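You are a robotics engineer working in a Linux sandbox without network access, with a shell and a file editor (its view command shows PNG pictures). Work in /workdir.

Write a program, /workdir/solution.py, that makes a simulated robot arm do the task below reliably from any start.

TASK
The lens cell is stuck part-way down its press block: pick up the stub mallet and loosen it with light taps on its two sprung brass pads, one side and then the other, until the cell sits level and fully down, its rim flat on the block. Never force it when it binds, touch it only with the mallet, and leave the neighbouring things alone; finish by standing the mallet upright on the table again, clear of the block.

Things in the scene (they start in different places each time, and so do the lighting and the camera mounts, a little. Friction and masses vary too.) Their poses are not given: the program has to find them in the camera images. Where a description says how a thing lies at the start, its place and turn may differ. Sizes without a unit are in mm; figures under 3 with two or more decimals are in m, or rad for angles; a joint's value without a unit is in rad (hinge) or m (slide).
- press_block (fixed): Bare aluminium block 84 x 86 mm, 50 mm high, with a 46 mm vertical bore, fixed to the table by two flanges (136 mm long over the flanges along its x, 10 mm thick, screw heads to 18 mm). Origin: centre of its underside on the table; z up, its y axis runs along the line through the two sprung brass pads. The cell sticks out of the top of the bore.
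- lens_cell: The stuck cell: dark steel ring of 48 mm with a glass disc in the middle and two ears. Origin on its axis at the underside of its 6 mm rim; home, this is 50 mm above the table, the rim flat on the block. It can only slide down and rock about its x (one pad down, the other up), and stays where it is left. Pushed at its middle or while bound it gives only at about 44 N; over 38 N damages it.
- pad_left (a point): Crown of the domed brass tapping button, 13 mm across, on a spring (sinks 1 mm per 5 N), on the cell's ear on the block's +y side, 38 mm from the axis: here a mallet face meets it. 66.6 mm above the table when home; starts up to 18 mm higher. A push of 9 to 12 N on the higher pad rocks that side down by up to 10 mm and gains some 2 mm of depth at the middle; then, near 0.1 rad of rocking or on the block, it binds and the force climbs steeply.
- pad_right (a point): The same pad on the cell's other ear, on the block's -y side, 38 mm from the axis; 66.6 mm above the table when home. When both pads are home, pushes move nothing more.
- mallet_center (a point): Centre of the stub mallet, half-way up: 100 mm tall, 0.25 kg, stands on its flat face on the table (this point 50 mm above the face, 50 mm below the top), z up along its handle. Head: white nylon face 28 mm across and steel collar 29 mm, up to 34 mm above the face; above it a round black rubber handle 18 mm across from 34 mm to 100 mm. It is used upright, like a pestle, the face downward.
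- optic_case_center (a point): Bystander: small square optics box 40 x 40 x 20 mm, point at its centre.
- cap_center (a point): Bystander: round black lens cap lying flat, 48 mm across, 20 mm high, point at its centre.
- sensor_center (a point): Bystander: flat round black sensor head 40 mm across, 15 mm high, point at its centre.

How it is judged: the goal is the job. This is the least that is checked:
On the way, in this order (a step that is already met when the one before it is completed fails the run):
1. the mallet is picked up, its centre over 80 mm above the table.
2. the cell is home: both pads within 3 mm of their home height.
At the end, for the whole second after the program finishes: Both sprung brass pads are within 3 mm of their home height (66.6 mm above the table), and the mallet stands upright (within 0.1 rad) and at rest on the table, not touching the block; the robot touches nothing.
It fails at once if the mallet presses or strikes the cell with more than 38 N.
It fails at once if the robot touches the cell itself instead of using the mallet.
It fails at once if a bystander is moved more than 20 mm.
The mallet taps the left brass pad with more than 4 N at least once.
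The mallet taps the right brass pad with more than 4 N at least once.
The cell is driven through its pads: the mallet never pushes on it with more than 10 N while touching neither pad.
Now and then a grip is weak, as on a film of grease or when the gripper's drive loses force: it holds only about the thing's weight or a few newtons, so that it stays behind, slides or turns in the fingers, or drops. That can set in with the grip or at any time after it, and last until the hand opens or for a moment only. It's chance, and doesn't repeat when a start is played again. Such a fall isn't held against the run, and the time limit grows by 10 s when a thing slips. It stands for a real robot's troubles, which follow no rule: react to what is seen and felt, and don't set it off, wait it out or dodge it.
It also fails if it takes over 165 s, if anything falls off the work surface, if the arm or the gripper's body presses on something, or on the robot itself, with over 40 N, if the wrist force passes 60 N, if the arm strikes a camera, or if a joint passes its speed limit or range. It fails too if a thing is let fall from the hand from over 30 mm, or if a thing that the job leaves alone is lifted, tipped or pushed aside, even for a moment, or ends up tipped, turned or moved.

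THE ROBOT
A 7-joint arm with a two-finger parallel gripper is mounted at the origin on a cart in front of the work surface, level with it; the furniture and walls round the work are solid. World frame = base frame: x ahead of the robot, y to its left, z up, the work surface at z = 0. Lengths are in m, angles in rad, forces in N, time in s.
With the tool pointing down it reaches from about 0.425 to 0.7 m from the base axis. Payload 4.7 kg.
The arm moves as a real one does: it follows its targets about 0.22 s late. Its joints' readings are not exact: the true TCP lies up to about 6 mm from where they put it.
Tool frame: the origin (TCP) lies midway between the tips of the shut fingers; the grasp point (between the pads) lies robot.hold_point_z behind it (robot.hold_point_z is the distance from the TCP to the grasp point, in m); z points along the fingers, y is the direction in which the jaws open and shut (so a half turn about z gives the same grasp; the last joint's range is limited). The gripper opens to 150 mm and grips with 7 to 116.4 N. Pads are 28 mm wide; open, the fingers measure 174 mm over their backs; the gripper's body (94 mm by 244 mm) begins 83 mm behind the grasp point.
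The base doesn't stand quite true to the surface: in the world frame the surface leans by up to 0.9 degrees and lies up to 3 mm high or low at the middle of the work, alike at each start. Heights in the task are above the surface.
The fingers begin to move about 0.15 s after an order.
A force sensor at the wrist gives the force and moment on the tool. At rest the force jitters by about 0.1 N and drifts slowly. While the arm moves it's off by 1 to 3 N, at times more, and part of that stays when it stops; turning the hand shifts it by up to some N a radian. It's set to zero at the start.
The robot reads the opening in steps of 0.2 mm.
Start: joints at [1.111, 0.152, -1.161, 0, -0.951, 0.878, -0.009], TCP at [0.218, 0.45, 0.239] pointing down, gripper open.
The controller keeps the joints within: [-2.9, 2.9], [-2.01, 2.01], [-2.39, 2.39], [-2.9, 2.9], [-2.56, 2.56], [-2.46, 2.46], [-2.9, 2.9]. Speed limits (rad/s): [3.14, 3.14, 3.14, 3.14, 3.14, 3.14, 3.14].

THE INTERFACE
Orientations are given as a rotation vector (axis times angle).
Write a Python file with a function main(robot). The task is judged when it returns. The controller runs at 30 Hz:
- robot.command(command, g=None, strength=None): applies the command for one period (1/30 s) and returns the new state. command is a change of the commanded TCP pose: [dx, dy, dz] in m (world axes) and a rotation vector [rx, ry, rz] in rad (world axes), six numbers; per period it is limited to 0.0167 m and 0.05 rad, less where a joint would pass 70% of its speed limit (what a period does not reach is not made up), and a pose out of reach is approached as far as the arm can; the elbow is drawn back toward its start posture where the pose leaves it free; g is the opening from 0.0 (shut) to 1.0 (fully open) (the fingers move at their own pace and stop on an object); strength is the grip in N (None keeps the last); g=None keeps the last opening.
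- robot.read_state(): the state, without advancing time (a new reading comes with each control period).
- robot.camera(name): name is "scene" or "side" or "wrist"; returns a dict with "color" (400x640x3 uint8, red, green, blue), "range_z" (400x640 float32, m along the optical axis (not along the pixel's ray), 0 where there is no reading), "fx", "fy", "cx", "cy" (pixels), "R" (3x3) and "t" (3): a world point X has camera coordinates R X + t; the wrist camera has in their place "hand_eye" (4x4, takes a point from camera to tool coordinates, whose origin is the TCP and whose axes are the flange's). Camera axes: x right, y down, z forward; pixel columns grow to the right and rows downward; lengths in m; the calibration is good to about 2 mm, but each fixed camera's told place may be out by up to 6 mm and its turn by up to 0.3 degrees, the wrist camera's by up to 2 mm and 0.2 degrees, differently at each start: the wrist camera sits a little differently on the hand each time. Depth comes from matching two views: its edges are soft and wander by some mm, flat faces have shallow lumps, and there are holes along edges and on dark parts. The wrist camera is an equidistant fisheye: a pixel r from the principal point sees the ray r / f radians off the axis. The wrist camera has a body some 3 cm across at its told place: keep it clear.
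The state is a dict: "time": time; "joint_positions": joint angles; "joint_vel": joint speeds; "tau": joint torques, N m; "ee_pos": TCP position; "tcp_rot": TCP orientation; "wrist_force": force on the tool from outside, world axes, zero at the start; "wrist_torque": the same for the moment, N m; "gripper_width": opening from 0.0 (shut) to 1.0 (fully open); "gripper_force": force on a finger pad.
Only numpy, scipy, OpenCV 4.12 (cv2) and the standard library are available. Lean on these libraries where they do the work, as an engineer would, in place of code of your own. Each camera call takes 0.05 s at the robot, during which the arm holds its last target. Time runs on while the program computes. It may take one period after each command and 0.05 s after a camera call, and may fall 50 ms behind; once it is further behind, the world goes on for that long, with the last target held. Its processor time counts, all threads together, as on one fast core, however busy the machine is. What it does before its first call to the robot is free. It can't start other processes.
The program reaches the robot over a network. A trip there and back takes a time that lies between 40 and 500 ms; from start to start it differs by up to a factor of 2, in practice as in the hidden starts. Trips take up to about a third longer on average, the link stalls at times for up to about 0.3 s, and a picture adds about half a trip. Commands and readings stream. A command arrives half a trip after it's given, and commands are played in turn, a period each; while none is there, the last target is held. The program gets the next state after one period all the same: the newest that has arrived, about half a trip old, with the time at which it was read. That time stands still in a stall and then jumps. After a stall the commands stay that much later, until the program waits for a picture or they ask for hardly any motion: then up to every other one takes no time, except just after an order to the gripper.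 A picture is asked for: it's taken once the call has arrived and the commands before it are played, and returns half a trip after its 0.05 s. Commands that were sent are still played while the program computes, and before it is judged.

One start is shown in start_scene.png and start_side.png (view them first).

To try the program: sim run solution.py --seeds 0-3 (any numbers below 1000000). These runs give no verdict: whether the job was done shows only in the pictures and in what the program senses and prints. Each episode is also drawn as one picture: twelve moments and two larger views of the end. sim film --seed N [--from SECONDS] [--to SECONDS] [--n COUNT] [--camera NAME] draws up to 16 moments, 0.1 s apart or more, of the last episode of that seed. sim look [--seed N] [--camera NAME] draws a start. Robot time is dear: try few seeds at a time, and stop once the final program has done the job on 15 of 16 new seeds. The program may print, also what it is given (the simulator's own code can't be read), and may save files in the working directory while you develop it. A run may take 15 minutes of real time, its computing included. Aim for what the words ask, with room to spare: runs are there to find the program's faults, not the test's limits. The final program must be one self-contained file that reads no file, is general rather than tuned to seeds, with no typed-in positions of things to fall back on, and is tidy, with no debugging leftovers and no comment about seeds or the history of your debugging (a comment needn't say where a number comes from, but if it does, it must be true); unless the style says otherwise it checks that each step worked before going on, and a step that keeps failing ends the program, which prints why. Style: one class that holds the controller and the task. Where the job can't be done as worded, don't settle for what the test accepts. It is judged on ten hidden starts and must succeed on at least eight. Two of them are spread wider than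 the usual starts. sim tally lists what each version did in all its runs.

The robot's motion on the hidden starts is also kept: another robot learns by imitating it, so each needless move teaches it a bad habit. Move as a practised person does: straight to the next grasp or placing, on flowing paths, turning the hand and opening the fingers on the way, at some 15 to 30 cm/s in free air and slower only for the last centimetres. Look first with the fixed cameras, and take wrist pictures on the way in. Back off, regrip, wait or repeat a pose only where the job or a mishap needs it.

View /workdir/start_scene.png

View /workdir/start_side.png

```bash
cd /workdir; ls -la; sim --help; sim run --help; sim film --help; sim look --help; nproc; python3 -V; sim tally
```

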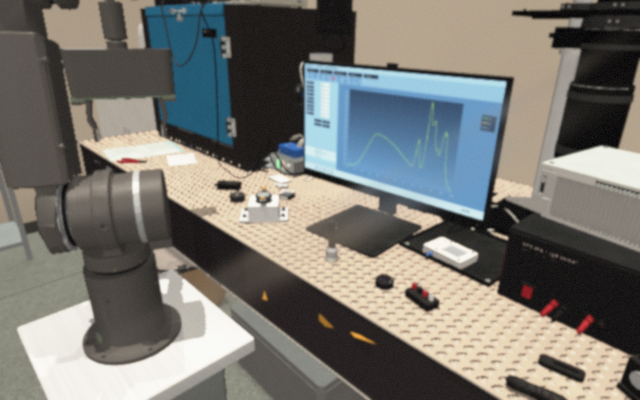

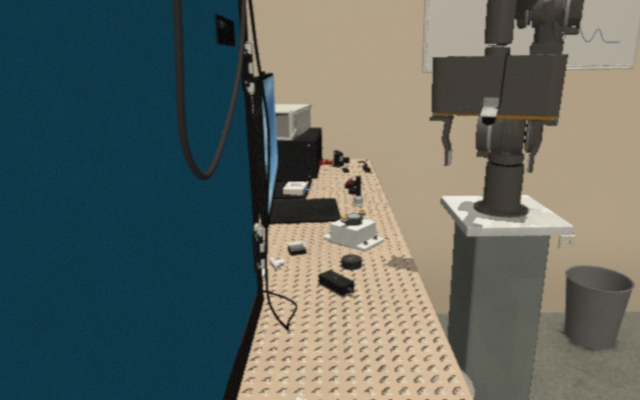

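```text
total 772
drwxr-xr-x  3 agent agent   4096 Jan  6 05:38 .
drwxr-xr-x 23 root  root    4096 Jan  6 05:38 ..
drwxr-xr-x  2 agent agent   4096 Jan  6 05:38 pics
-rw-r--r--  1 agent agent 399689 Jan  1  1970 start_scene.png
-rw-r--r--  1 agent agent 375939 Jan  1  1970 start_side.png
usage: sim [-h] {run,look,film,tally} ...

positional arguments:
  {run,look,film,tally}

options:
  -h, --help            show this help message and exit
usage: sim run [-h] [--seeds SEEDS] [--film] program

positional arguments:
  program

options:
  -h, --help     show this help message and exit
  --seeds SEEDS
  --film
usage: sim film [-h] [--seed SEED] [--from START] [--to STOP] [--n N]
                [--camera CAMERA]

options:
  -h, --help       show this help message and exit
  --seed SEED
  --from START
  --to STOP
  --n N
  --camera CAMERA
usage: sim look [-h] [--seed SEED] [--camera CAMERA]

options:
  -h, --help       show this help message and exit
  --seed SEED
  --camera CAMERA
4
Python 3.13.15
no runs yet
```

```bash
cd /workdir; mkdir -p data; cat > probe0.py <<'E'
import numpy as np, pickle, time, os
def main(robot):
    s=robot.read_state()
    d={n:robot.camera(n) for n in ("scene","side","wrist")}
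    d['scene2']=robot.camera('scene')
    d['state']=s
    print(s, robot.hold_point_z, [a for a in dir(robot) if a[0]!='_'])
    print(robot.read_state()['time'])
    for n in ("scene","side","wrist"):
        print({k:v for k,v in d[n].items() if k not in('color','range_z')})
    pickle.dump(d,open('/workdir/data/start_%d.pkl'%(abs(d['scene']['t'][0])*1e7),'wb'))
E
sim run probe0.py --seeds 0-5; ls data pics
```

```text
seed 0: ran (5.06 s)
  peaks (forces smoothed over 0.04 s; joint_speed as a share of its limit): {'wrist_N': 0.15, 'joint_speed': 0.0}
  printed:
    {'time': 0.0, 'joint_positions': array([ 1.10529833,  0.15837089, -1.16093508,  0.00443783, -0.95598241,
            0.87354473, -0.00932953]), 'joint_vel': array([-0.0032249 , -0.00105784,  0.00020506, -0.00093619, -0.0012632 ,
            0.00317945,  0.00029394]), 'tau': array([ 1.90150914e-01, -2.88839190e+01,  3.46212213e+01, -8.65809060e-01,
            2.66855138e+00,  5.73852928e-02,  1.35950111e-02]), 'ee_pos': array([0.21827432, 0.44919484, 0.23458271]), 'tcp_rot': array([ 1.65865169e+00, -2.65813122e+00,  1.66998885e-04]), 'wrist_force': array([0., 0., 0.]), 'wrist_torque': array([-0.00208505, -0.00134869, -0.00313625]), 'gripper_force': 0.0, 'gripper_width': 1.0003600960256067} 0.0115 ['IKError', 'camera', 'command', 'hold_point_z', 'read_state']
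    3.4833
    {'fx': 422.51440743146065, 'fy': 422.51440743146065, 'cx': 325.21169065192055, 'cy': 199.93485151110485, 'R': array([[ 0.71991065, -0.69345581, -0.0291153 ],
           [-0.26252155, -0.23322456, -0.93631658],
           [ 0.64250377,  0.68170767, -0.34994794]]), 't': array([-0.33074792,  0.23511506,  0.75384652])}
    {'fx': 457.9642515421483, 'fy': 457.9642515421483, 'cx': 322.94832007104236, 'cy': 198.55651351342433, 'R': array([[-0.9993276 , -0.02763428, -0.02409771],
           [ 0.01583483,  0.26750155, -0.96342731],
           [ 0.03306979, -0.96316108, -0.2668841 ]]), 't': array([0.55985374, 0.03793277, 1.4252386 ])}
    {'fx': 309.70691628693146, 'fy': 309.70691628693146, 'cx': 316.8779544395992, 'cy': 197.10990159591174, 'hand_eye': array([[ 7.62837887e-04,  9.76783661e-01,  2.14226742e-01,
            -7.05501290e-02],
           [-9.99999308e-01,  5.53216886e-04,  1.03845179e-03,
             1.95385477e-02],
           [ 8.95828894e-04, -2.14227386e-01,  9.76783407e-01,
            -2.02123162e-01],
           [ 0.00000000e+00,  0.00000000e+00,  0.00000000e+00,
             1.00000000e+00]])}
seed 1: ran (4.23 s)
  peaks (forces smoothed over 0.04 s; joint_speed as a share of its limit): {'wrist_N': 0.15, 'joint_speed': 0.0}
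  printed:
    {'time': 0.0, 'joint_positions': array([ 1.10530009,  0.1583725 , -1.16093753,  0.00443608, -0.95598191,
            0.87354938, -0.009333  ]), 'joint_vel': array([-3.07048182e-03, -6.65661210e-04,  2.21980619e-03, -2.26328572e-05,
           -1.13064755e-03,  2.37787732e-03,  5.96483870e-04]), 'tau': array([ 1.92149410e-01, -2.88690483e+01,  3.46283702e+01, -8.48107140e-01,
            2.68179802e+00,  6.30966884e-02,  1.33621757e-02]), 'ee_pos': array([0.21827318, 0.4491928 , 0.23458087]), 'tcp_rot': array([ 1.65865481e+00, -2.65812205e+00,  1.75955172e-04]), 'wrist_force': array([0., 0., 0.]), 'wrist_torque': array([ 0.00309488, -0.00708095,  0.00209497]), 'gripper_force': 0.0, 'gripper_width': 1.0003600960256067} 0.0115 ['IKError', 'camera', 'command', 'hold_point_z', 'read_state']
    2.7333
    {'fx': 422.51440743146065, 'fy': 422.51440743146065, 'cx': 325.21169065192055, 'cy': 199.93485151110485, 'R': array([[ 0.72226401, -0.69161473, -0.00194041],
           [-0.24382384, -0.25200154, -0.93650689],
           [ 0.64721298,  0.67687834, -0.3506438 ]]), 't': array([-0.3408906 ,  0.2371027 ,  0.72989948])}
    {'fx': 457.9642515421483, 'fy': 457.9642515421483, 'cx': 322.94832007104236, 'cy': 198.55651351342433, 'R': array([[-0.99975883, -0.01164805, -0.01861733],
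           [ 0.01447955,  0.28775538, -0.95759448],
           [ 0.01651134, -0.9576331 , -0.28751732]]), 't': array([0.55351145, 0.02901281, 1.44600615])}
    {'fx': 309.70691628693146, 'fy': 309.70691628693146, 'cx': 316.8779544395992, 'cy': 197.10990159591174, 'hand_eye': array([[ 7.62837887e-04,  9.76783661e-01,  2.14226742e-01,
            -7.05501949e-02],
           [-9.99999308e-01,  5.53216886e-04,  1.03845179e-03,
             1.95390035e-02],
           [ 8.95828894e-04, -2.14227386e-01,  9.76783407e-01,
            -2.02122592e-01],
           [ 0.00000000e+00,  0.00000000e+00,  0.00000000e+00,
             1.00000000e+00]])}
seed 2: ran (4.83 s)
  peaks (forces smoothed over 0.04 s; joint_speed as a share of its limit): {'wrist_N': 0.15, 'joint_speed': 0.0}
  printed:
    {'time': 0.0, 'joint_positions': array([ 1.10530245,  0.15837256, -1.1609364 ,  0.00443767, -0.95598382,
            0.87355079, -0.00933183]), 'joint_vel': array([-0.0015106 , -0.00024432,  0.00171248, -0.00170606, -0.00126101,
            0.00183905,  0.00027005]), 'tau': array([ 1.89882640e-01, -2.88826979e+01,  3.46061448e+01, -8.65971265e-01,
            2.67262537e+00,  5.83945469e-02, -2.49001625e-03]), 'ee_pos': array([0.21827106, 0.44919278, 0.23458118]), 'tcp_rot': array([ 1.65865550e+00, -2.65811841e+00,  1.75767962e-04]), 'wrist_force': array([0., 0., 0.]), 'wrist_torque': array([ 0.00077944,  0.00406637, -0.0022147 ]), 'gripper_force': 0.0, 'gripper_width': 1.0003600960256067} 0.0115 ['IKError', 'camera', 'command', 'hold_point_z', 'read_state']
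    3.1833
    {'fx': 422.51440743146065, 'fy': 422.51440743146065, 'cx': 325.21169065192055, 'cy': 199.93485151110485, 'R': array([[ 0.7248096 , -0.68893114,  0.00499306],
           [-0.24271694, -0.26212656, -0.93401186],
           [ 0.64477867,  0.67576886, -0.35720711]]), 't': array([-0.33976301,  0.22450285,  0.75999154])}
    {'fx': 457.9642515421483, 'fy': 457.9642515421483, 'cx': 322.94832007104236, 'cy': 198.55651351342433, 'R': array([[-0.99910523, -0.02450684, -0.03446972],
           [ 0.02620947,  0.28088655, -0.95938303],
           [ 0.03319353, -0.95942804, -0.27999291]]), 't': array([0.58297586, 0.02968427, 1.42989801])}
    {'fx': 309.70691628693146, 'fy': 309.70691628693146, 'cx': 316.8779544395992, 'cy': 197.10990159591174, 'hand_eye': array([[ 7.62837887e-04,  9.76783661e-01,  2.14226742e-01,
            -7.05513679e-02],
           [-9.99999308e-01,  5.53216886e-04,  1.03845179e-03,
             1.95452642e-02],
           [ 8.95828894e-04, -2.14227386e-01,  9.76783407e-01,
            -2.02119239e-01],
           [ 0.00000000e+00,  0.00000000e+00,  0.00000000e+00,
             1.00000000e+00]])}
seed 3: ran (4.8 s)
  peaks (forces smoothed over 0.04 s; joint_speed as a share of its limit): {'wrist_N': 0.15, 'joint_speed': 0.0}
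  printed:
    {'time': 0.0, 'joint_positions': array([ 1.10530075,  0.15837225, -1.16093816,  0.00443747, -0.95597955,
            0.87354846, -0.00933128]), 'joint_vel': array([-2.06182660e-03, -3.59077456e-05,  8.71237730e-04, -1.46018336e-03,
           -1.77262671e-03,  9.33767688e-04,  1.32341133e-04]), 'tau': array([ 2.04980290e-01, -2.88763476e+01,  3.46139086e+01, -8.79551984e-01,
            2.67223875e+00,  6.70258819e-02,  1.64657571e-02]), 'ee_pos': array([0.21827286, 0.44919425, 0.23458091]), 'tcp_rot': array([ 1.65865480e+00, -2.65812417e+00,  1.71789718e-04]), 'wrist_force': array([0., 0., 0.]), 'wrist_torque': array([-0.00205978, -0.00286347, -0.00437874]), 'gripper_force': 0.0, 'gripper_width': 1.0003600960256067} 0.0115 ['IKError', 'camera', 'command', 'hold_point_z', 'read_state']
    3.2417
    {'fx': 422.51440743146065, 'fy': 422.51440743146065, 'cx': 325.21169065192055, 'cy': 199.93485151110485, 'R': array([[ 0.74127892, -0.67065341,  0.02701072],
           [-0.2166658 , -0.27718296, -0.93606919],
           [ 0.63526491,  0.68803606, -0.35077754]]), 't': array([-0.33405117,  0.22952379,  0.75105674])}
    {'fx': 457.9642515421483, 'fy': 457.9642515421483, 'cx': 322.94832007104236, 'cy': 198.55651351342433, 'R': array([[-0.99876531, -0.0473871 ,  0.01491051],
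           [-0.02777313,  0.28377515, -0.95848856],
           [ 0.04118876, -0.95771923, -0.28474087]]), 't': array([0.56910616, 0.05077182, 1.42301269])}
    {'fx': 309.70691628693146, 'fy': 309.70691628693146, 'cx': 316.8779544395992, 'cy': 197.10990159591174, 'hand_eye': array([[ 7.62837887e-04,  9.76783661e-01,  2.14226742e-01,
            -7.05506429e-02],
           [-9.99999308e-01,  5.53216886e-04,  1.03845179e-03,
             1.95408504e-02],
           [ 8.95828894e-04, -2.14227386e-01,  9.76783407e-01,
            -2.02123192e-01],
           [ 0.00000000e+00,  0.00000000e+00,  0.00000000e+00,
             1.00000000e+00]])}
seed 4: ran (3.97 s)
  peaks (forces smoothed over 0.04 s; joint_speed as a share of its limit): {'wrist_N': 0.15, 'joint_speed': 0.0}
  printed:
    {'time': 0.0, 'joint_positions': array([ 1.1053005 ,  0.15837258, -1.1609369 ,  0.00443888, -0.95598155,
            0.87354834, -0.00933509]), 'joint_vel': array([-0.00247421, -0.00108944,  0.00059483, -0.00068714, -0.00136761,
            0.00136477,  0.0001296 ]), 'tau': array([ 1.95219254e-01, -2.88947328e+01,  3.46084744e+01, -8.63244149e-01,
            2.66547388e+00,  7.79715380e-02, -6.09244461e-03]), 'ee_pos': array([0.21827223, 0.44919413, 0.23458113]), 'tcp_rot': array([ 1.65865922e+00, -2.65811962e+00,  1.70716725e-04]), 'wrist_force': array([0., 0., 0.]), 'wrist_torque': array([ 0.00813314, -0.00584156,  0.00873406]), 'gripper_force': 0.0, 'gripper_width': 1.0003600960256067} 0.0115 ['IKError', 'camera', 'command', 'hold_point_z', 'read_state']
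    2.4667
    {'fx': 422.51440743146065, 'fy': 422.51440743146065, 'cx': 325.21169065192055, 'cy': 199.93485151110485, 'R': array([[ 0.72116073, -0.69274645,  0.00543658],
           [-0.25764675, -0.2754828 , -0.92613572],
           [ 0.64307492,  0.666492  , -0.37715125]]), 't': array([-0.33935271,  0.23382933,  0.74388066])}
    {'fx': 457.9642515421483, 'fy': 457.9642515421483, 'cx': 322.94832007104236, 'cy': 198.55651351342433, 'R': array([[-0.99869366, -0.04864178,  0.01565088],
           [-0.02837577,  0.27321897, -0.96153326],
           [ 0.04249457, -0.96072128, -0.27424231]]), 't': array([0.57763266, 0.07335898, 1.43231337])}
    {'fx': 309.70691628693146, 'fy': 309.70691628693146, 'cx': 316.8779544395992, 'cy': 197.10990159591174, 'hand_eye': array([[ 7.62837887e-04,  9.76783661e-01,  2.14226742e-01,
            -7.05497528e-02],
           [-9.99999308e-01,  5.53216886e-04,  1.03845179e-03,
             1.95369508e-02],
           [ 8.95828894e-04, -2.14227386e-01,  9.76783407e-01,
            -2.02122844e-01],
           [ 0.00000000e+00,  0.00000000e+00,  0.00000000e+00,
             1.00000000e+00]])}
seed 5: ran (4.76 s)
  peaks (forces smoothed over 0.04 s; joint_speed as a share of its limit): {'wrist_N': 0.15, 'joint_speed': 0.0}
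  printed:
    {'time': 0.0, 'joint_positions': array([ 1.10530088,  0.15837071, -1.16093735,  0.00443479, -0.95598121,
            0.87354613, -0.00933562]), 'joint_vel': array([-0.00268685, -0.00155657,  0.00140076, -0.00095265, -0.00130715,
            0.00024442, -0.00048266]), 'tau': array([ 2.01421791e-01, -2.88983447e+01,  3.46221036e+01, -8.86396886e-01,
            2.66279043e+00,  5.47014294e-02,  1.96635242e-02]), 'ee_pos': array([0.21827404, 0.44919411, 0.2345819 ]), 'tcp_rot': array([ 1.65866193e+00, -2.65812433e+00,  1.72783983e-04]), 'wrist_force': array([0., 0., 0.]), 'wrist_torque': array([-0.00068734,  0.0018398 ,  0.00294922]), 'gripper_force': 0.0, 'gripper_width': 1.0003600960256067} 0.0115 ['IKError', 'camera', 'command', 'hold_point_z', 'read_state']
    3.1583
    {'fx': 422.51440743146065, 'fy': 422.51440743146065, 'cx': 325.21169065192055, 'cy': 199.93485151110485, 'R': array([[ 0.71298274, -0.7010837 , -0.01171546],
           [-0.24117286, -0.2295089 , -0.94295351],
           [ 0.65840053,  0.67513503, -0.33271824]]), 't': array([-0.33103998,  0.25426202,  0.72140979])}
    {'fx': 457.9642515421483, 'fy': 457.9642515421483, 'cx': 322.94832007104236, 'cy': 198.55651351342433, 'R': array([[-0.99949219, -0.00417303, -0.03159044],
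           [ 0.02910878,  0.28374763, -0.95845707],
           [ 0.01296338, -0.95888991, -0.28348207]]), 't': array([0.559532  , 0.01623086, 1.43399615])}
    {'fx': 309.70691628693146, 'fy': 309.70691628693146, 'cx': 316.8779544395992, 'cy': 197.10990159591174, 'hand_eye': array([[ 7.62837887e-04,  9.76783661e-01,  2.14226742e-01,
            -7.05513937e-02],
           [-9.99999308e-01,  5.53216886e-04,  1.03845179e-03,
             1.95452110e-02],
           [ 8.95828894e-04, -2.14227386e-01,  9.76783407e-01,
            -2.02119825e-01],
           [ 0.00000000e+00,  0.00000000e+00,  0.00000000e+00,
             1.00000000e+00]])}
6 run
data:
start_3307479.pkl
start_3310399.pkl
start_3340511.pkl
start_3393527.pkl
start_3397630.pkl
start_3408906.pkl

pics:
```

```bash
cd /workdir/data; i=0; for k in 3307479 3408906 3397630 3340511 3393527 3310399; do mv start_$k.pkl s$i.pkl; i=$((i+1)); done; cd ..; python3 -c "import matplotlib; print(matplotlib.__version__)"
cat > v.py <<'E'
import numpy as np, pickle, cv2
def cloud(c):
    z=c['range_z']; v,u=np.mgrid[:400,:640]
    P=np.stack([(u-c['cx'])/c['fx']*z,(v-c['cy'])/c['fy']*z,z],-1)
    return (P-c['t'])@c['R']
if __name__=='__main__':
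  rows=[];tops=[]
  for i in range(6):
    d=pickle.load(open(f'data/s{i}.pkl','rb'))
    r=[];tp=[]
    for n,(x0,y0,w,h) in (('scene',(190,150,240,150)),('side',(250,150,160,150))):
        c=d[n];P=cloud(c)
        hm=cv2.applyColorMap(np.clip((P[...,2]+.01)/.12*255,0,255).astype('u1'),cv2.COLORMAP_TURBO);hm[c['range_z']==0]=0
        for im in (c['color'][...,::-1],hm): r.append(cv2.resize(im[y0:y0+h,x0:x0+w],None,fx=2.4,fy=2.4,interpolation=cv2.INTER_NEAREST))
        p=P[c['range_z']>0];p=p[(p[:,0]>.3)&(p[:,0]<.85)&(abs(p[:,1])<.5)&(p[:,2]>-.02)&(p[:,2]<.6)]
        p=p[np.argsort(p[:,2])]
        t=np.zeros((275,500,3),'u1'); t[((.85-p[:,0])*500).astype(int),((.5-p[:,1])*500).astype(int)]=cv2.applyColorMap(np.clip((p[:,2]+.01)/.12*255,0,255).astype('u1'),cv2.COLORMAP_TURBO)[:,0]
        tp.append(t)
    rows.append(np.hstack(r));tops.append(np.hstack(tp))
  cv2.imwrite('a.png',np.vstack(rows[:3]));cv2.imwrite('b.png',np.vstack(rows[3:]));cv2.imwrite('c.png',np.vstack(tops))
  cv2.imwrite('d.png',d['wrist']['color'][...,::-1])
E
python3 v.py
```

View /workdir/a.png

View /workdir/b.png

View /workdir/c.png

View /workdir/d.png

```text
Traceback (most recent call last):
  File "<string>", line 1, in <module>
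    import matplotlib; print(matplotlib.__version__)
    ^^^^^^^^^^^^^^^^^
ModuleNotFoundError: No module named 'matplotlib'
```

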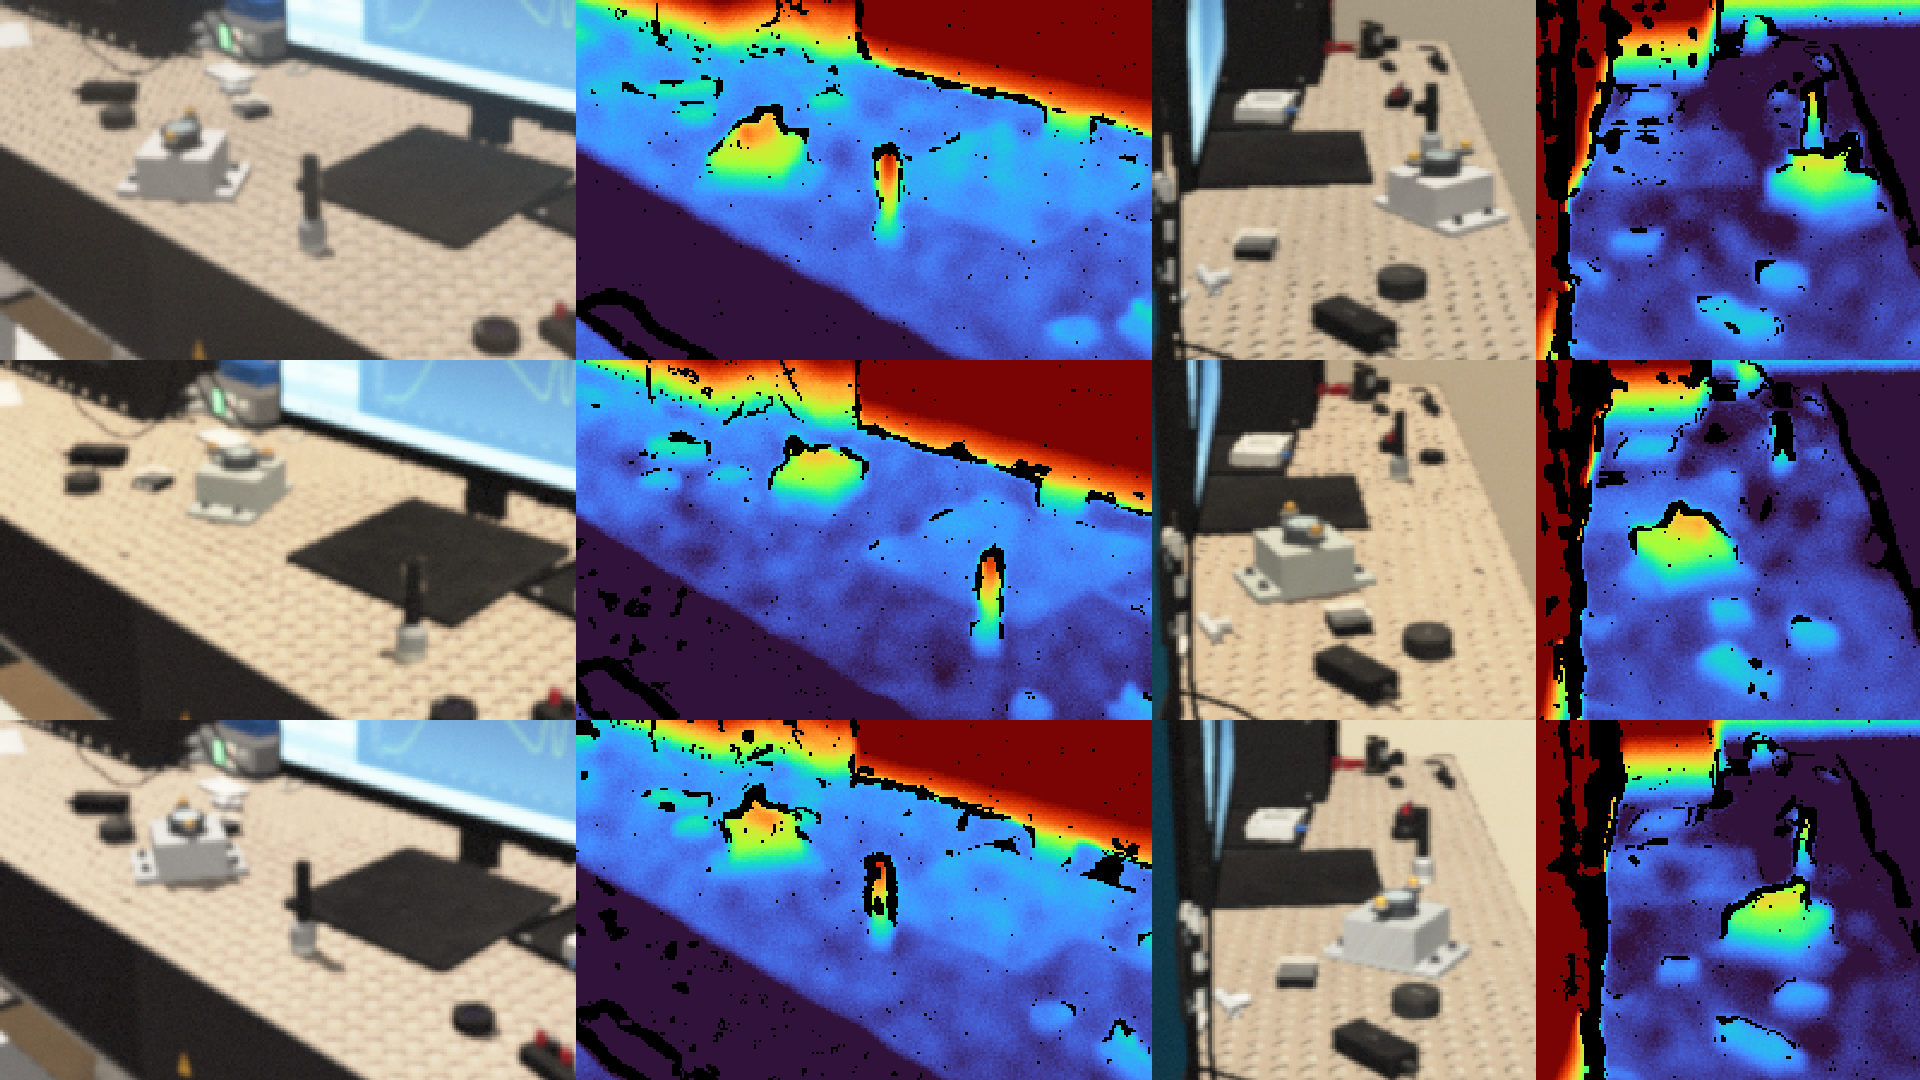

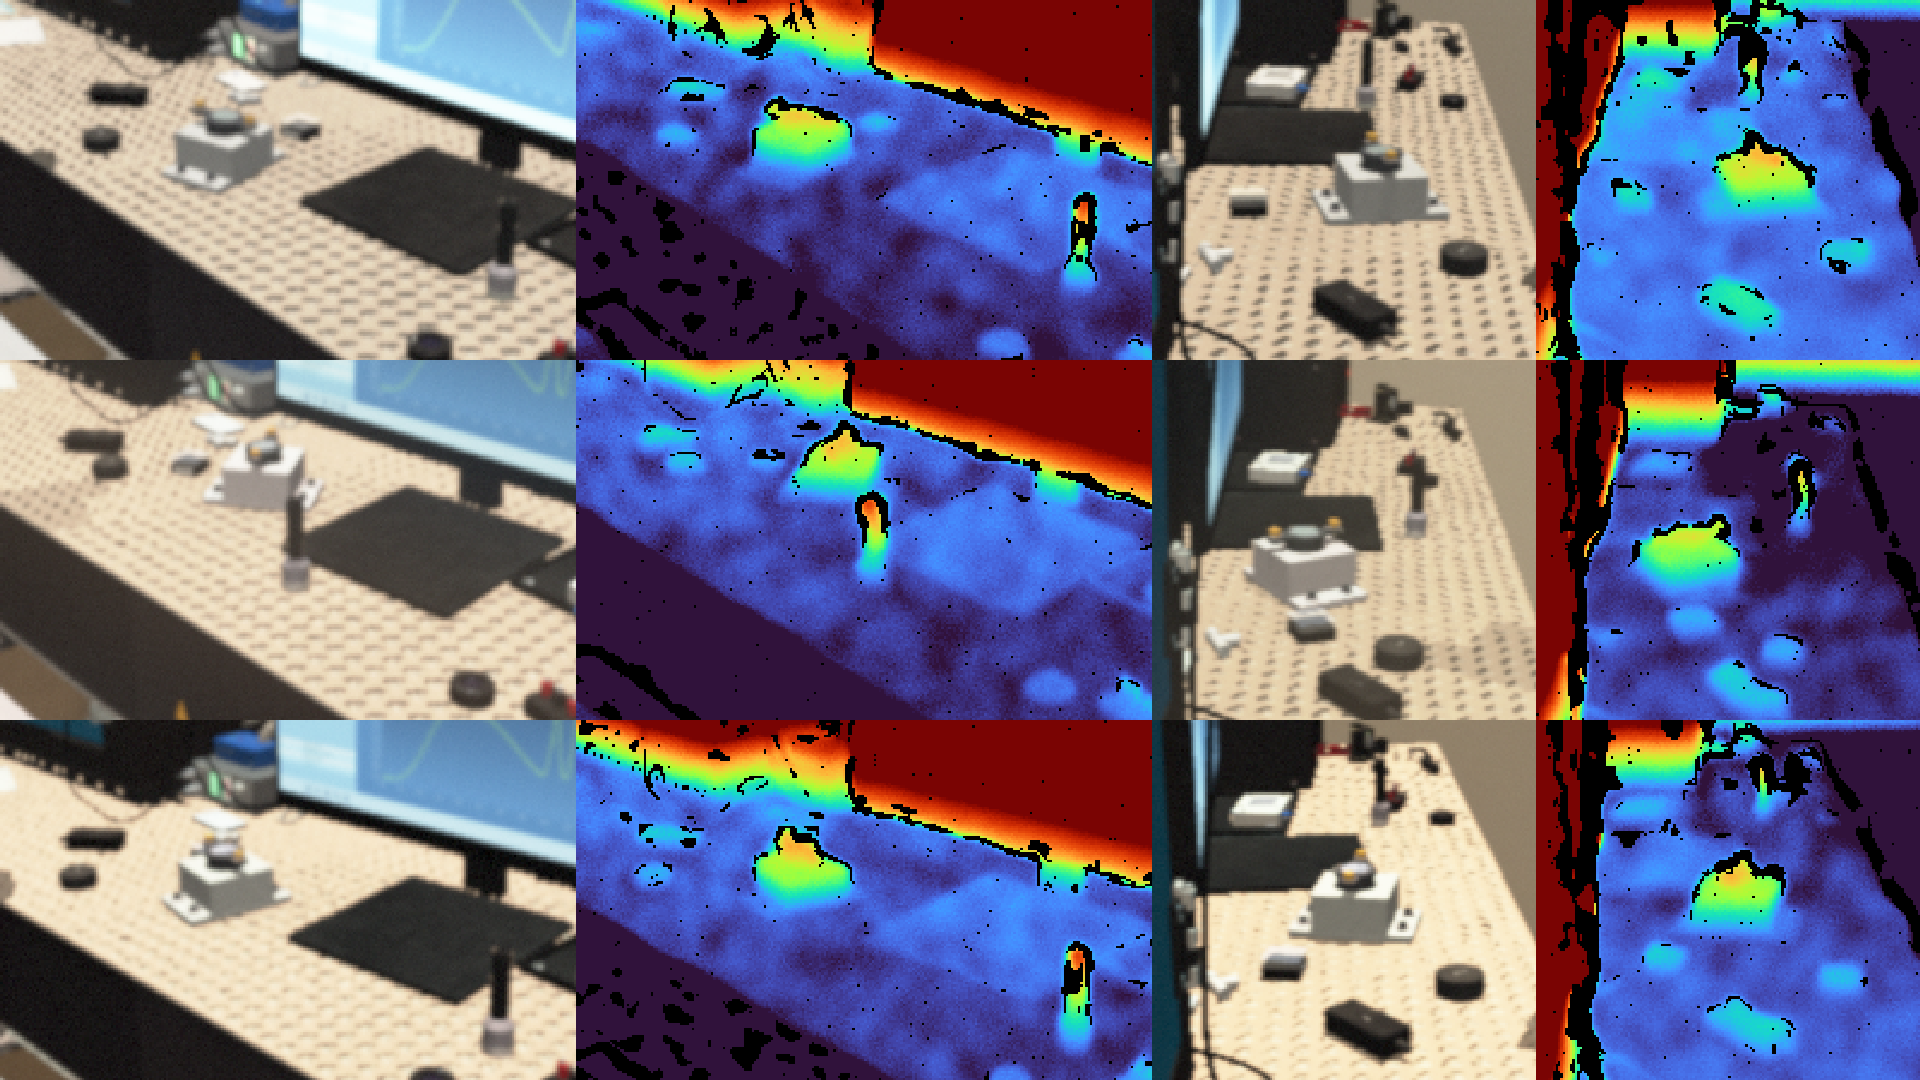

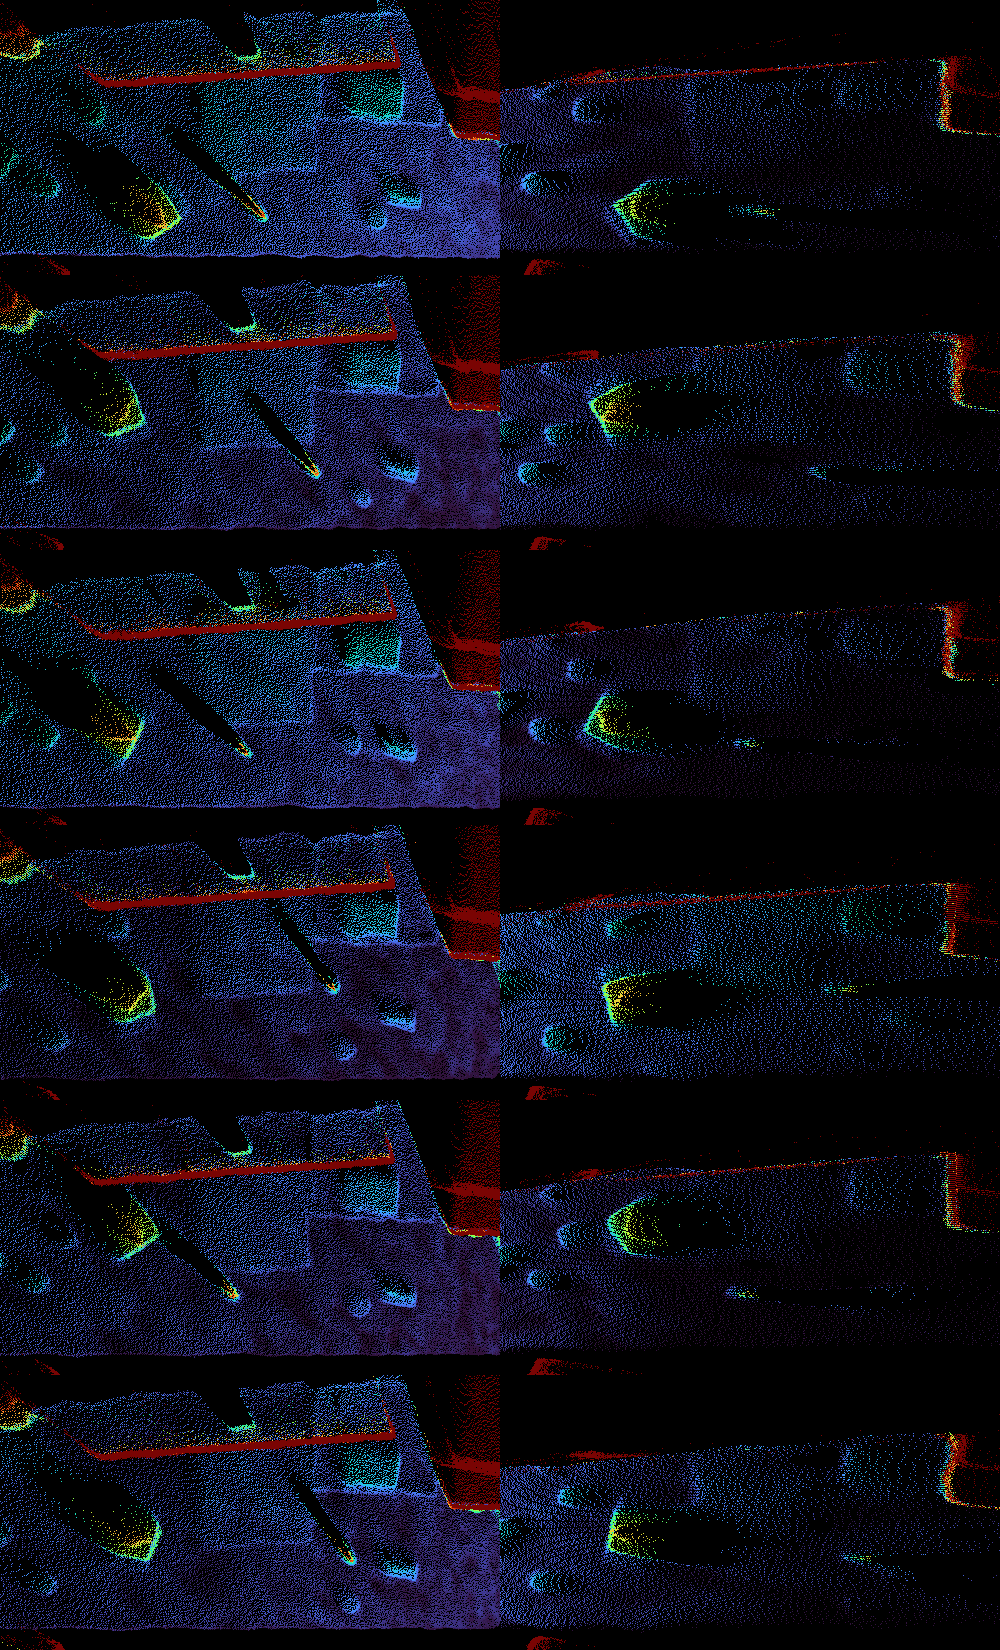

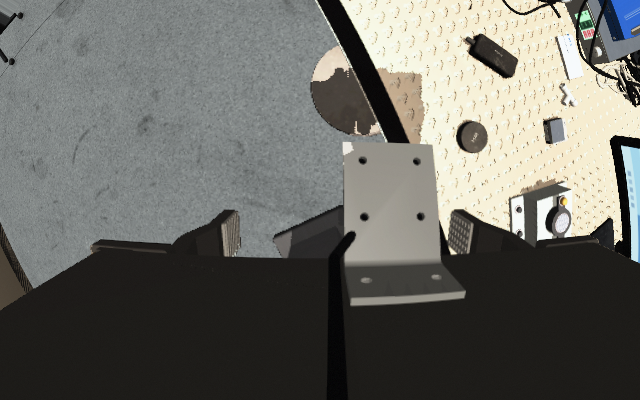

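```bash
cd /workdir; cat > v2.py <<'E'
from v import *
np.set_printoptions(precision=3,suppress=True,linewidth=200)
for i in (0,1,4):
    d=pickle.load(open(f'data/s{i}.pkl','rb'))
    c=d['scene'];p=cloud(c)[c['range_z']>0]
    print(i,'cam',-c['t']@c['R'],-d['side']['t']@d['side']['R'])
    for y in (-.2,0,.15,.25,.3,.35,.45,.55):
        o=[]
        for z in np.arange(.05,.55,.05):
            q=p[(abs(p[:,1]-y)<.02)&(abs(p[:,2]-z)<.02)&(p[:,0]>.4)&(p[:,0]<.9)]
            o.append(np.median(q[:,0]) if len(q)>5 else np.nan)
        print(y,np.array(o))
c=d['wrist'];v,u=np.mgrid[:400,:640];x=(u-c['cx'])/c['fx'];y=(v-c['cy'])/c['fy'];r=np.hypot(x,y);k=np.tan(r)/r
P=np.stack([x*k,y*k,np.ones_like(x)],-1)*c['range_z'][...,None]
T=P@c['hand_eye'][:3,:3].T+c['hand_eye'][:3,3]
for uv in [(350,150),(425,150),(390,200),(390,250),(400,285),(230,230),(460,230),(200,240),(130,246),(200,270),(200,350)]:
    print(uv,c['range_z'][uv[1],uv[0]],T[uv[1],uv[0]])
hm=cv2.applyColorMap(np.clip(c['range_z']/.6*255,0,255).astype('u1'),cv2.COLORMAP_TURBO);hm[c['range_z']==0]=0
cv2.imwrite('d.png',np.hstack([cv2.resize(hm,None,fx=2,fy=2),cv2.resize(d['side']['color'][:200,400:620,::-1],None,fx=4,fy=4)]))
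E
python3 v2.py; sim look --seed 4 --camera foo; sim look --seed 4
```

View /workdir/d.png

```text
0 cam [-0.185 -0.688  0.474] [0.512 1.378 0.43 ]
-0.2 [0.739 0.715 0.713 0.714 0.714 0.712 0.714 0.715   nan   nan]
0 [0.732 0.702 0.702 0.701 0.7   0.698 0.699 0.7   0.719   nan]
0.15 [0.417 0.691 0.69  0.69  0.69  0.689 0.693 0.69    nan   nan]
0.25 [0.443 0.685 0.685 0.685 0.683 0.684 0.681 0.682   nan   nan]
0.3 [0.627 0.687 0.688 0.685 0.681 0.685 0.686 0.684   nan   nan]
0.35 [0.755   nan 0.716   nan   nan   nan   nan   nan   nan   nan]
0.45 [0.735 0.784 0.802   nan   nan   nan   nan   nan   nan   nan]
0.55 [0.739 0.779   nan   nan 0.873 0.879 0.89    nan   nan   nan]
1 cam [-0.168 -0.67   0.477] [0.529 1.383 0.454]
-0.2 [0.738 0.725 0.722 0.722 0.72  0.722 0.72  0.721   nan   nan]
0 [0.743 0.71  0.71  0.709 0.705 0.707 0.704 0.706   nan   nan]
0.15 [0.745 0.702 0.697 0.698 0.696 0.697 0.692 0.695   nan   nan]
0.25 [0.566 0.692 0.696 0.692 0.689 0.69  0.687 0.686   nan   nan]
0.3 [0.567 0.692 0.693 0.69  0.689 0.692 0.685 0.691   nan   nan]
0.35 [0.668 0.732   nan   nan   nan   nan   nan   nan   nan   nan]
0.45 [0.751 0.805 0.803   nan   nan   nan   nan   nan   nan   nan]
0.55 [0.745 0.793   nan   nan 0.879 0.884   nan 0.875   nan   nan]
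4 cam [-0.173 -0.666  0.499] [0.518 1.384 0.454]
-0.2 [0.729 0.723 0.723 0.722 0.721 0.722 0.722 0.721   nan   nan]
0 [0.744 0.711 0.709 0.71  0.71  0.709 0.707 0.706   nan   nan]
0.15 [0.707 0.696 0.695 0.699 0.696 0.696 0.694 0.694   nan   nan]
0.25 [0.568 0.691 0.687 0.693 0.69  0.689 0.689 0.691   nan   nan]
0.3 [0.698 0.683 0.686 0.686 0.686 0.689 0.687 0.686   nan   nan]
0.35 [  nan   nan   nan   nan 0.7   0.714 0.712   nan   nan   nan]
0.45 [0.755 0.79    nan   nan   nan   nan   nan   nan   nan   nan]
0.55 [0.74  0.789   nan   nan 0.877 0.884   nan   nan   nan   nan]
(350, 150) 0.0866689 [-0.065  0.01  -0.115]
(425, 150) 0.08698839 [-0.065 -0.012 -0.114]
(390, 200) 0.08535781 [-0.051 -0.001 -0.119]
(390, 250) 0.08262431 [-0.039 -0.    -0.125]
(400, 285) 0.069748595 [-0.035 -0.    -0.138]
(230, 230) 0.18663645 [-0.011  0.074 -0.024]
(460, 230) 0.18997127 [-0.008 -0.075 -0.021]
(200, 240) 0.1572025 [-0.014  0.082 -0.054]
(130, 246) 0.114645034 [-0.026  0.099 -0.095]
(200, 270) 0.08571456 [-0.031  0.054 -0.123]
(200, 350) 0.050421678 [-0.032  0.042 -0.159]
picture: /workdir/pics/look_2.png
refused: cameras: scene, side, wrist
```

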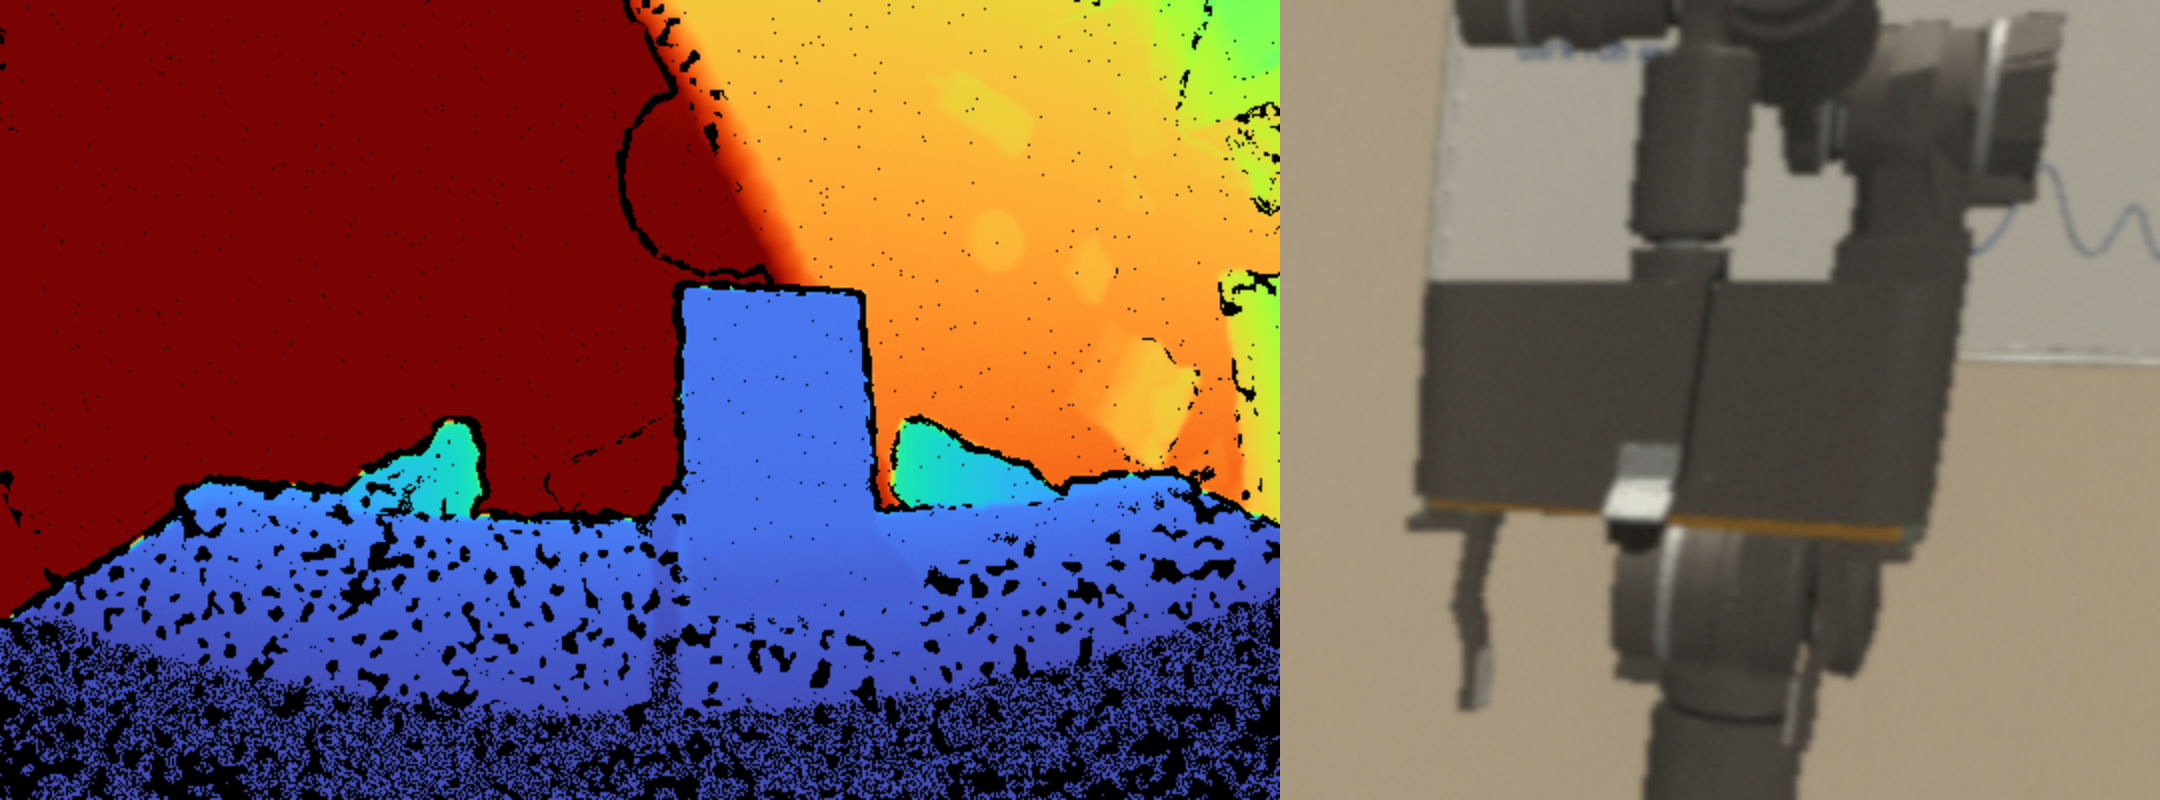

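```bash
cd /workdir; cat > logwrap.py <<'E'

# ---- development logging wrapper ----
import pickle as _pk
class _Log:
    def __init__(s,r): s.r=r; s.hold_point_z=r.hold_point_z; s.st=[]; s.pics=[]; s.cum=np.zeros(3); s.key=None
    def read_state(s): return s.r.read_state()
    def command(s,c,g=None,strength=None):
        x=s.r.command(c,g,strength); s.cum=s.cum+np.asarray(c)[:3]; s.st.append(dict(x,cum=s.cum,g=g)); return x
    def camera(s,n):
        c=s.r.camera(n); s.pics.append((n,c,s.r.read_state(),len(s.st)))
        if s.key is None and n=='scene': s.key=int(abs(c['t'][0])*1e7)
        return c
_main=main
def main(robot):
    L=_Log(robot)
    try: _main(L)
    finally:
        print('LOGKEY',L.key)
        _pk.dump(dict(st=L.st,pics=L.pics),open('/workdir/data/log_%d.pkl'%L.key,'wb'))
E
cat > run.sh <<'E'
#!/bin/bash
# usage: run.sh prog seeds
cat $1 logwrap.py > _dev.py
sim run _dev.py --seeds $2 $3 > last.txt 2>&1
python3 - <<'P'
import re,os
for l in open('last.txt'):
    m=re.match(r'seed (\d+)',l)
    if m: s=m[1]
    m=re.search(r'LOGKEY (\d+)',l)
    if m: os.replace(f'data/log_{m[1]}.pkl',f'data/L{s}.pkl')
P
grep -v LOGKEY last.txt
E
chmod +x run.sh
cat > probe1.py <<'E'
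import numpy as np, cv2
from scipy import ndimage
from scipy.spatial.transform import Rotation as Rot
from scipy.interpolate import BPoly
np.set_printoptions(precision=4,suppress=True)
DT=1/30
def coarse(c):
    z=c['range_z']; v,u=np.nonzero(z>0); z=z[v,u]
    P=(np.stack([(u-c['cx'])/c['fx']*z,(v-c['cy'])/c['fy']*z,z],-1)-c['t'])@c['R']
    r=np.hypot(P[:,0],P[:,1]); P=P[(r>.33)&(r<.8)&(P[:,0]>.25)&(P[:,2]>-.03)]
    A=np.c_[P[:,:2],np.ones(len(P))]; pl=np.zeros(3)
    for tol in (.025,.012,.006,.004):
        m=abs(P[:,2]-A@pl)<tol; pl=np.linalg.lstsq(A[m],P[m,2],rcond=None)[0]
    h=P[:,2]-A@pl
    e=np.arange(-.8,.801,.005); ce=(e[1:]+e[:-1])/2; X,Y=np.meshgrid(ce,ce,indexing='ij')
    H=lambda a,b: np.histogram2d(*P[(h>a)&(h<b),:2].T,bins=(e,e))[0]
    box=lambda g,n: cv2.boxFilter(g,-1,(n,n),normalize=False)
    ok=(box(H(.13,.2),9)<10)&(np.hypot(X,Y)<.72)
    s=box(H(.035,.085)*ok,17); i=np.unravel_index(s.argmax(),s.shape); b=np.array([X[i],Y[i]]); sb=s[i]
    m=(np.linalg.norm(P[:,:2]-b,axis=1)<.07)&(h>.045)&(h<.09); b=P[m,:2].mean(0)
    s=box(H(.045,.11)*ok,5)*(np.hypot(X-b[0],Y-b[1])>.085); i=np.unravel_index(s.argmax(),s.shape); q=np.array([X[i],Y[i]])
    m=(np.linalg.norm(P[:,:2]-q,axis=1)<.025)&(h>.02)&(h<.11); q=np.median(P[m,:2],0)
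    print(pl,b,sb,q,s[i],(s*(np.hypot(X-q[0],Y-q[1])>.06)).max())
    return pl,b,q
def down(yaw): return Rot.from_euler('xz',[np.pi,yaw])
def yaw_at(p): return np.arctan2(p[1],p[0])-np.radians(21)
class C:
    def __init__(s,r):
        s.r=r; s.s=r.read_state(); s.p=s.s['ee_pos'].copy(); s.R=Rot.from_rotvec(s.s['tcp_rot'])
    def step(s,p=None,R=None,g=None,f=None):
        p=s.p if p is None else p; R=s.R if R is None else R
        s.s=s.r.command(np.r_[p-s.p,(R*s.R.inv()).as_rotvec()],g,f); s.p=np.array(p); s.R=R
    def hold(s,t,**k):
        for _ in range(round(t/DT)): s.step(**k)
    def move(s,pts,R=None,v=.2,g=None):
        c=BPoly(np.array([s.p,*pts])[:,None],[0,1])(np.linspace(0,1,100)); L=np.r_[0,np.cumsum(np.linalg.norm(np.diff(c,axis=0),axis=1))]
        R0=s.R; w=((R0 if R is None else R)*R0.inv()).as_rotvec()
        n=int(max(L[-1]/v,np.linalg.norm(w)/.6,.6)/DT)
        for k in range(1,n+1):
            a=.5-.5*np.cos(np.pi*k/n)
            s.step(np.array([np.interp(a*L[-1],L,c[:,j]) for j in range(3)]),Rot.from_rotvec(a*w)*R0,g)
def main(robot):
    c=C(robot); pl,b,m=coarse(robot.camera('scene'))
    R=down(yaw_at(m)); M=np.r_[m,0]
    v=M+R.apply([0,-.04,0])+[0,0,.14]
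    mid=(c.p+v)/2; mid[:2]*=.53/np.linalg.norm(mid[:2]); mid[2]=.22
    c.move([mid,v],R,g=.4); c.hold(.5); robot.camera('wrist'); print(c.p,c.s['ee_pos'],c.s['joint_positions'])
    c.move([M+[0,0,.14],M+[0,0,.14],M+[0,0,.045]],v=.1); c.hold(.3); robot.camera('wrist')
    c.hold(1.2,g=0,f=60); robot.camera('wrist'); robot.camera('scene');print(c.p,c.s['ee_pos'],c.s['joint_positions'],c.s['gripper_width']*150,c.s['gripper_force'])
    B=np.r_[b,0]; v=B+down(yaw_at(b)-.2).apply([0.0,.15,0])+[0,0,.155]
    c.move([M+[0,0,.155],v],down(yaw_at(v))); c.hold(.5); robot.camera('wrist');print(c.p,c.s['ee_pos'],c.s['joint_positions'])
    v=B+[0,0,.155]
    c.move([v],down(yaw_at(v))); c.hold(.5); robot.camera('wrist');robot.camera('side');print(c.p,c.s['ee_pos'],c.s['joint_positions'])
    c.move([v+[0,.06,0]]); c.hold(.5); robot.camera('wrist');robot.camera('scene');print(c.p,c.s['ee_pos'],c.s['joint_positions'])
E
python3 -c "
from probe1 import *
import pickle
for i in range(6):
    d=pickle.load(open(f'data/s{i}.pkl','rb'));coarse(d['scene']);coarse(d['side']);print()
"; ./run.sh probe1.py 0-1
```

```text
[ 0.0194  0.0154 -0.0023] [0.4167 0.1845] 488.0 [ 0.4207 -0.024 ] 110.0 8.0
[ 0.009   0.0085 -0.0106] [0.4365 0.2311] 419.0 [ 0.427  -0.0227] 29.0 3.0

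[ 0.028   0.0145 -0.0135] [0.5739 0.2568] 356.0 [ 0.4547 -0.1323] 131.0 0.0
[ 0.0143  0.0051 -0.0086] [0.582  0.2764] 534.0 [0.7087 0.0031] 13.0 9.0

[ 0.0257  0.0157 -0.0087] [0.4806 0.2574] 385.0 [0.4453 0.0094] 61.0 1.0
[ 0.0246  0.0112 -0.021 ] [0.5099 0.2888] 522.0 [0.463  0.0042] 16.0 7.0

[ 0.0258  0.0076 -0.0161] [0.4966 0.2309] 487.0 [ 0.5228 -0.1675] 55.0 4.0
[ 0.0212  0.0006 -0.0036] [0.5062 0.2591] 448.0 [ 0.52   -0.1958] 15.0 12.0

[ 0.0217  0.0115 -0.0122] [0.5873 0.2259] 390.0 [0.4604 0.0325] 98.0 3.0
[ 0.0215  0.0112 -0.0185] [0.5926 0.2383] 464.0 [0.462  0.0139] 19.0 6.0

[ 0.0237  0.009  -0.0124] [0.5146 0.2254] 462.0 [ 0.4805 -0.201 ] 81.0 7.0
[ 0.0183  0.0071 -0.0098] [0.5276 0.2545] 439.0 [ 0.484  -0.2276] 14.0 3.0

seed 0: ran (19.73 s)
  peaks (forces smoothed over 0.04 s; joint_speed as a share of its limit): {'wrist_N': 6.12, 'joint_speed': 0.51}
  printed:
    [ 0.0194  0.0154 -0.0023] [0.4167 0.1845] 488.0 [ 0.4207 -0.024 ] 110.0 8.0
    [0.4371 0.0124 0.14  ] [0.4388 0.028  0.152 ] [ 0.0502 -0.0071 -1.5192  0.003  -0.9658  0.6647 -2.6221]
    [ 0.4207 -0.024   0.045 ] [ 0.4207 -0.0229  0.0488] [-0.0709  0.0087 -1.7528  0.0053 -0.8877  0.4968 -2.7952] 17.12456655108029 59.703276604413986
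    [0.3943 0.0362 0.155 ] [ 0.409  -0.0014  0.1387] [-0.0231 -0.0857 -1.624   0.0076 -0.9719  0.6363 -2.8332]
    [0.4167 0.1845 0.155 ] [0.4046 0.1035 0.1611] [ 0.2345 -0.0662 -1.5533  0.0045 -0.9819  0.6793 -2.78  ]
    [0.4167 0.2445 0.155 ] [0.4196 0.2032 0.159 ] [ 0.4408  0.0636 -1.4361  0.0003 -0.935   0.711  -2.7473]
seed 1: ran (19.3 s)
  peaks (forces smoothed over 0.04 s; joint_speed as a share of its limit): {'wrist_N': 7.68, 'joint_speed': 0.43}
  printed:
    [ 0.028   0.0145 -0.0135] [0.5739 0.2568] 356.0 [ 0.4547 -0.1323] 131.0 0.0
    [ 0.4789 -0.1004  0.14  ] [ 0.4772 -0.0916  0.1505] [-0.2003  0.1166 -1.4012  0.0013 -0.9188  0.7052 -2.6713]
    [ 0.4547 -0.1323  0.045 ] [ 0.4543 -0.1313  0.0489] [-0.2977  0.1489 -1.6079  0.0071 -0.8541  0.536  -2.7948] 16.910509469191783 59.85286608338356
    [0.5521 0.1084 0.155 ] [0.5431 0.091  0.1611] [ 0.1527  0.2913 -1.1847  0.006  -0.8697  0.7966 -2.7924]
    [0.5739 0.2568 0.155 ] [0.5703 0.2289 0.1587] [ 0.3688  0.4778 -0.9636  0.0075 -0.8035  0.9009 -2.7844]
    [0.5739 0.3168 0.155 ] [0.5724 0.3061 0.1587] [ 0.4801  0.5848 -0.8245  0.0057 -0.7629  0.9739 -2.7248]
seed 0 drawn, picture: /workdir/pics/film_8_0.png
seed 1 drawn, picture: /workdir/pics/film_8_1.png
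2 run
```

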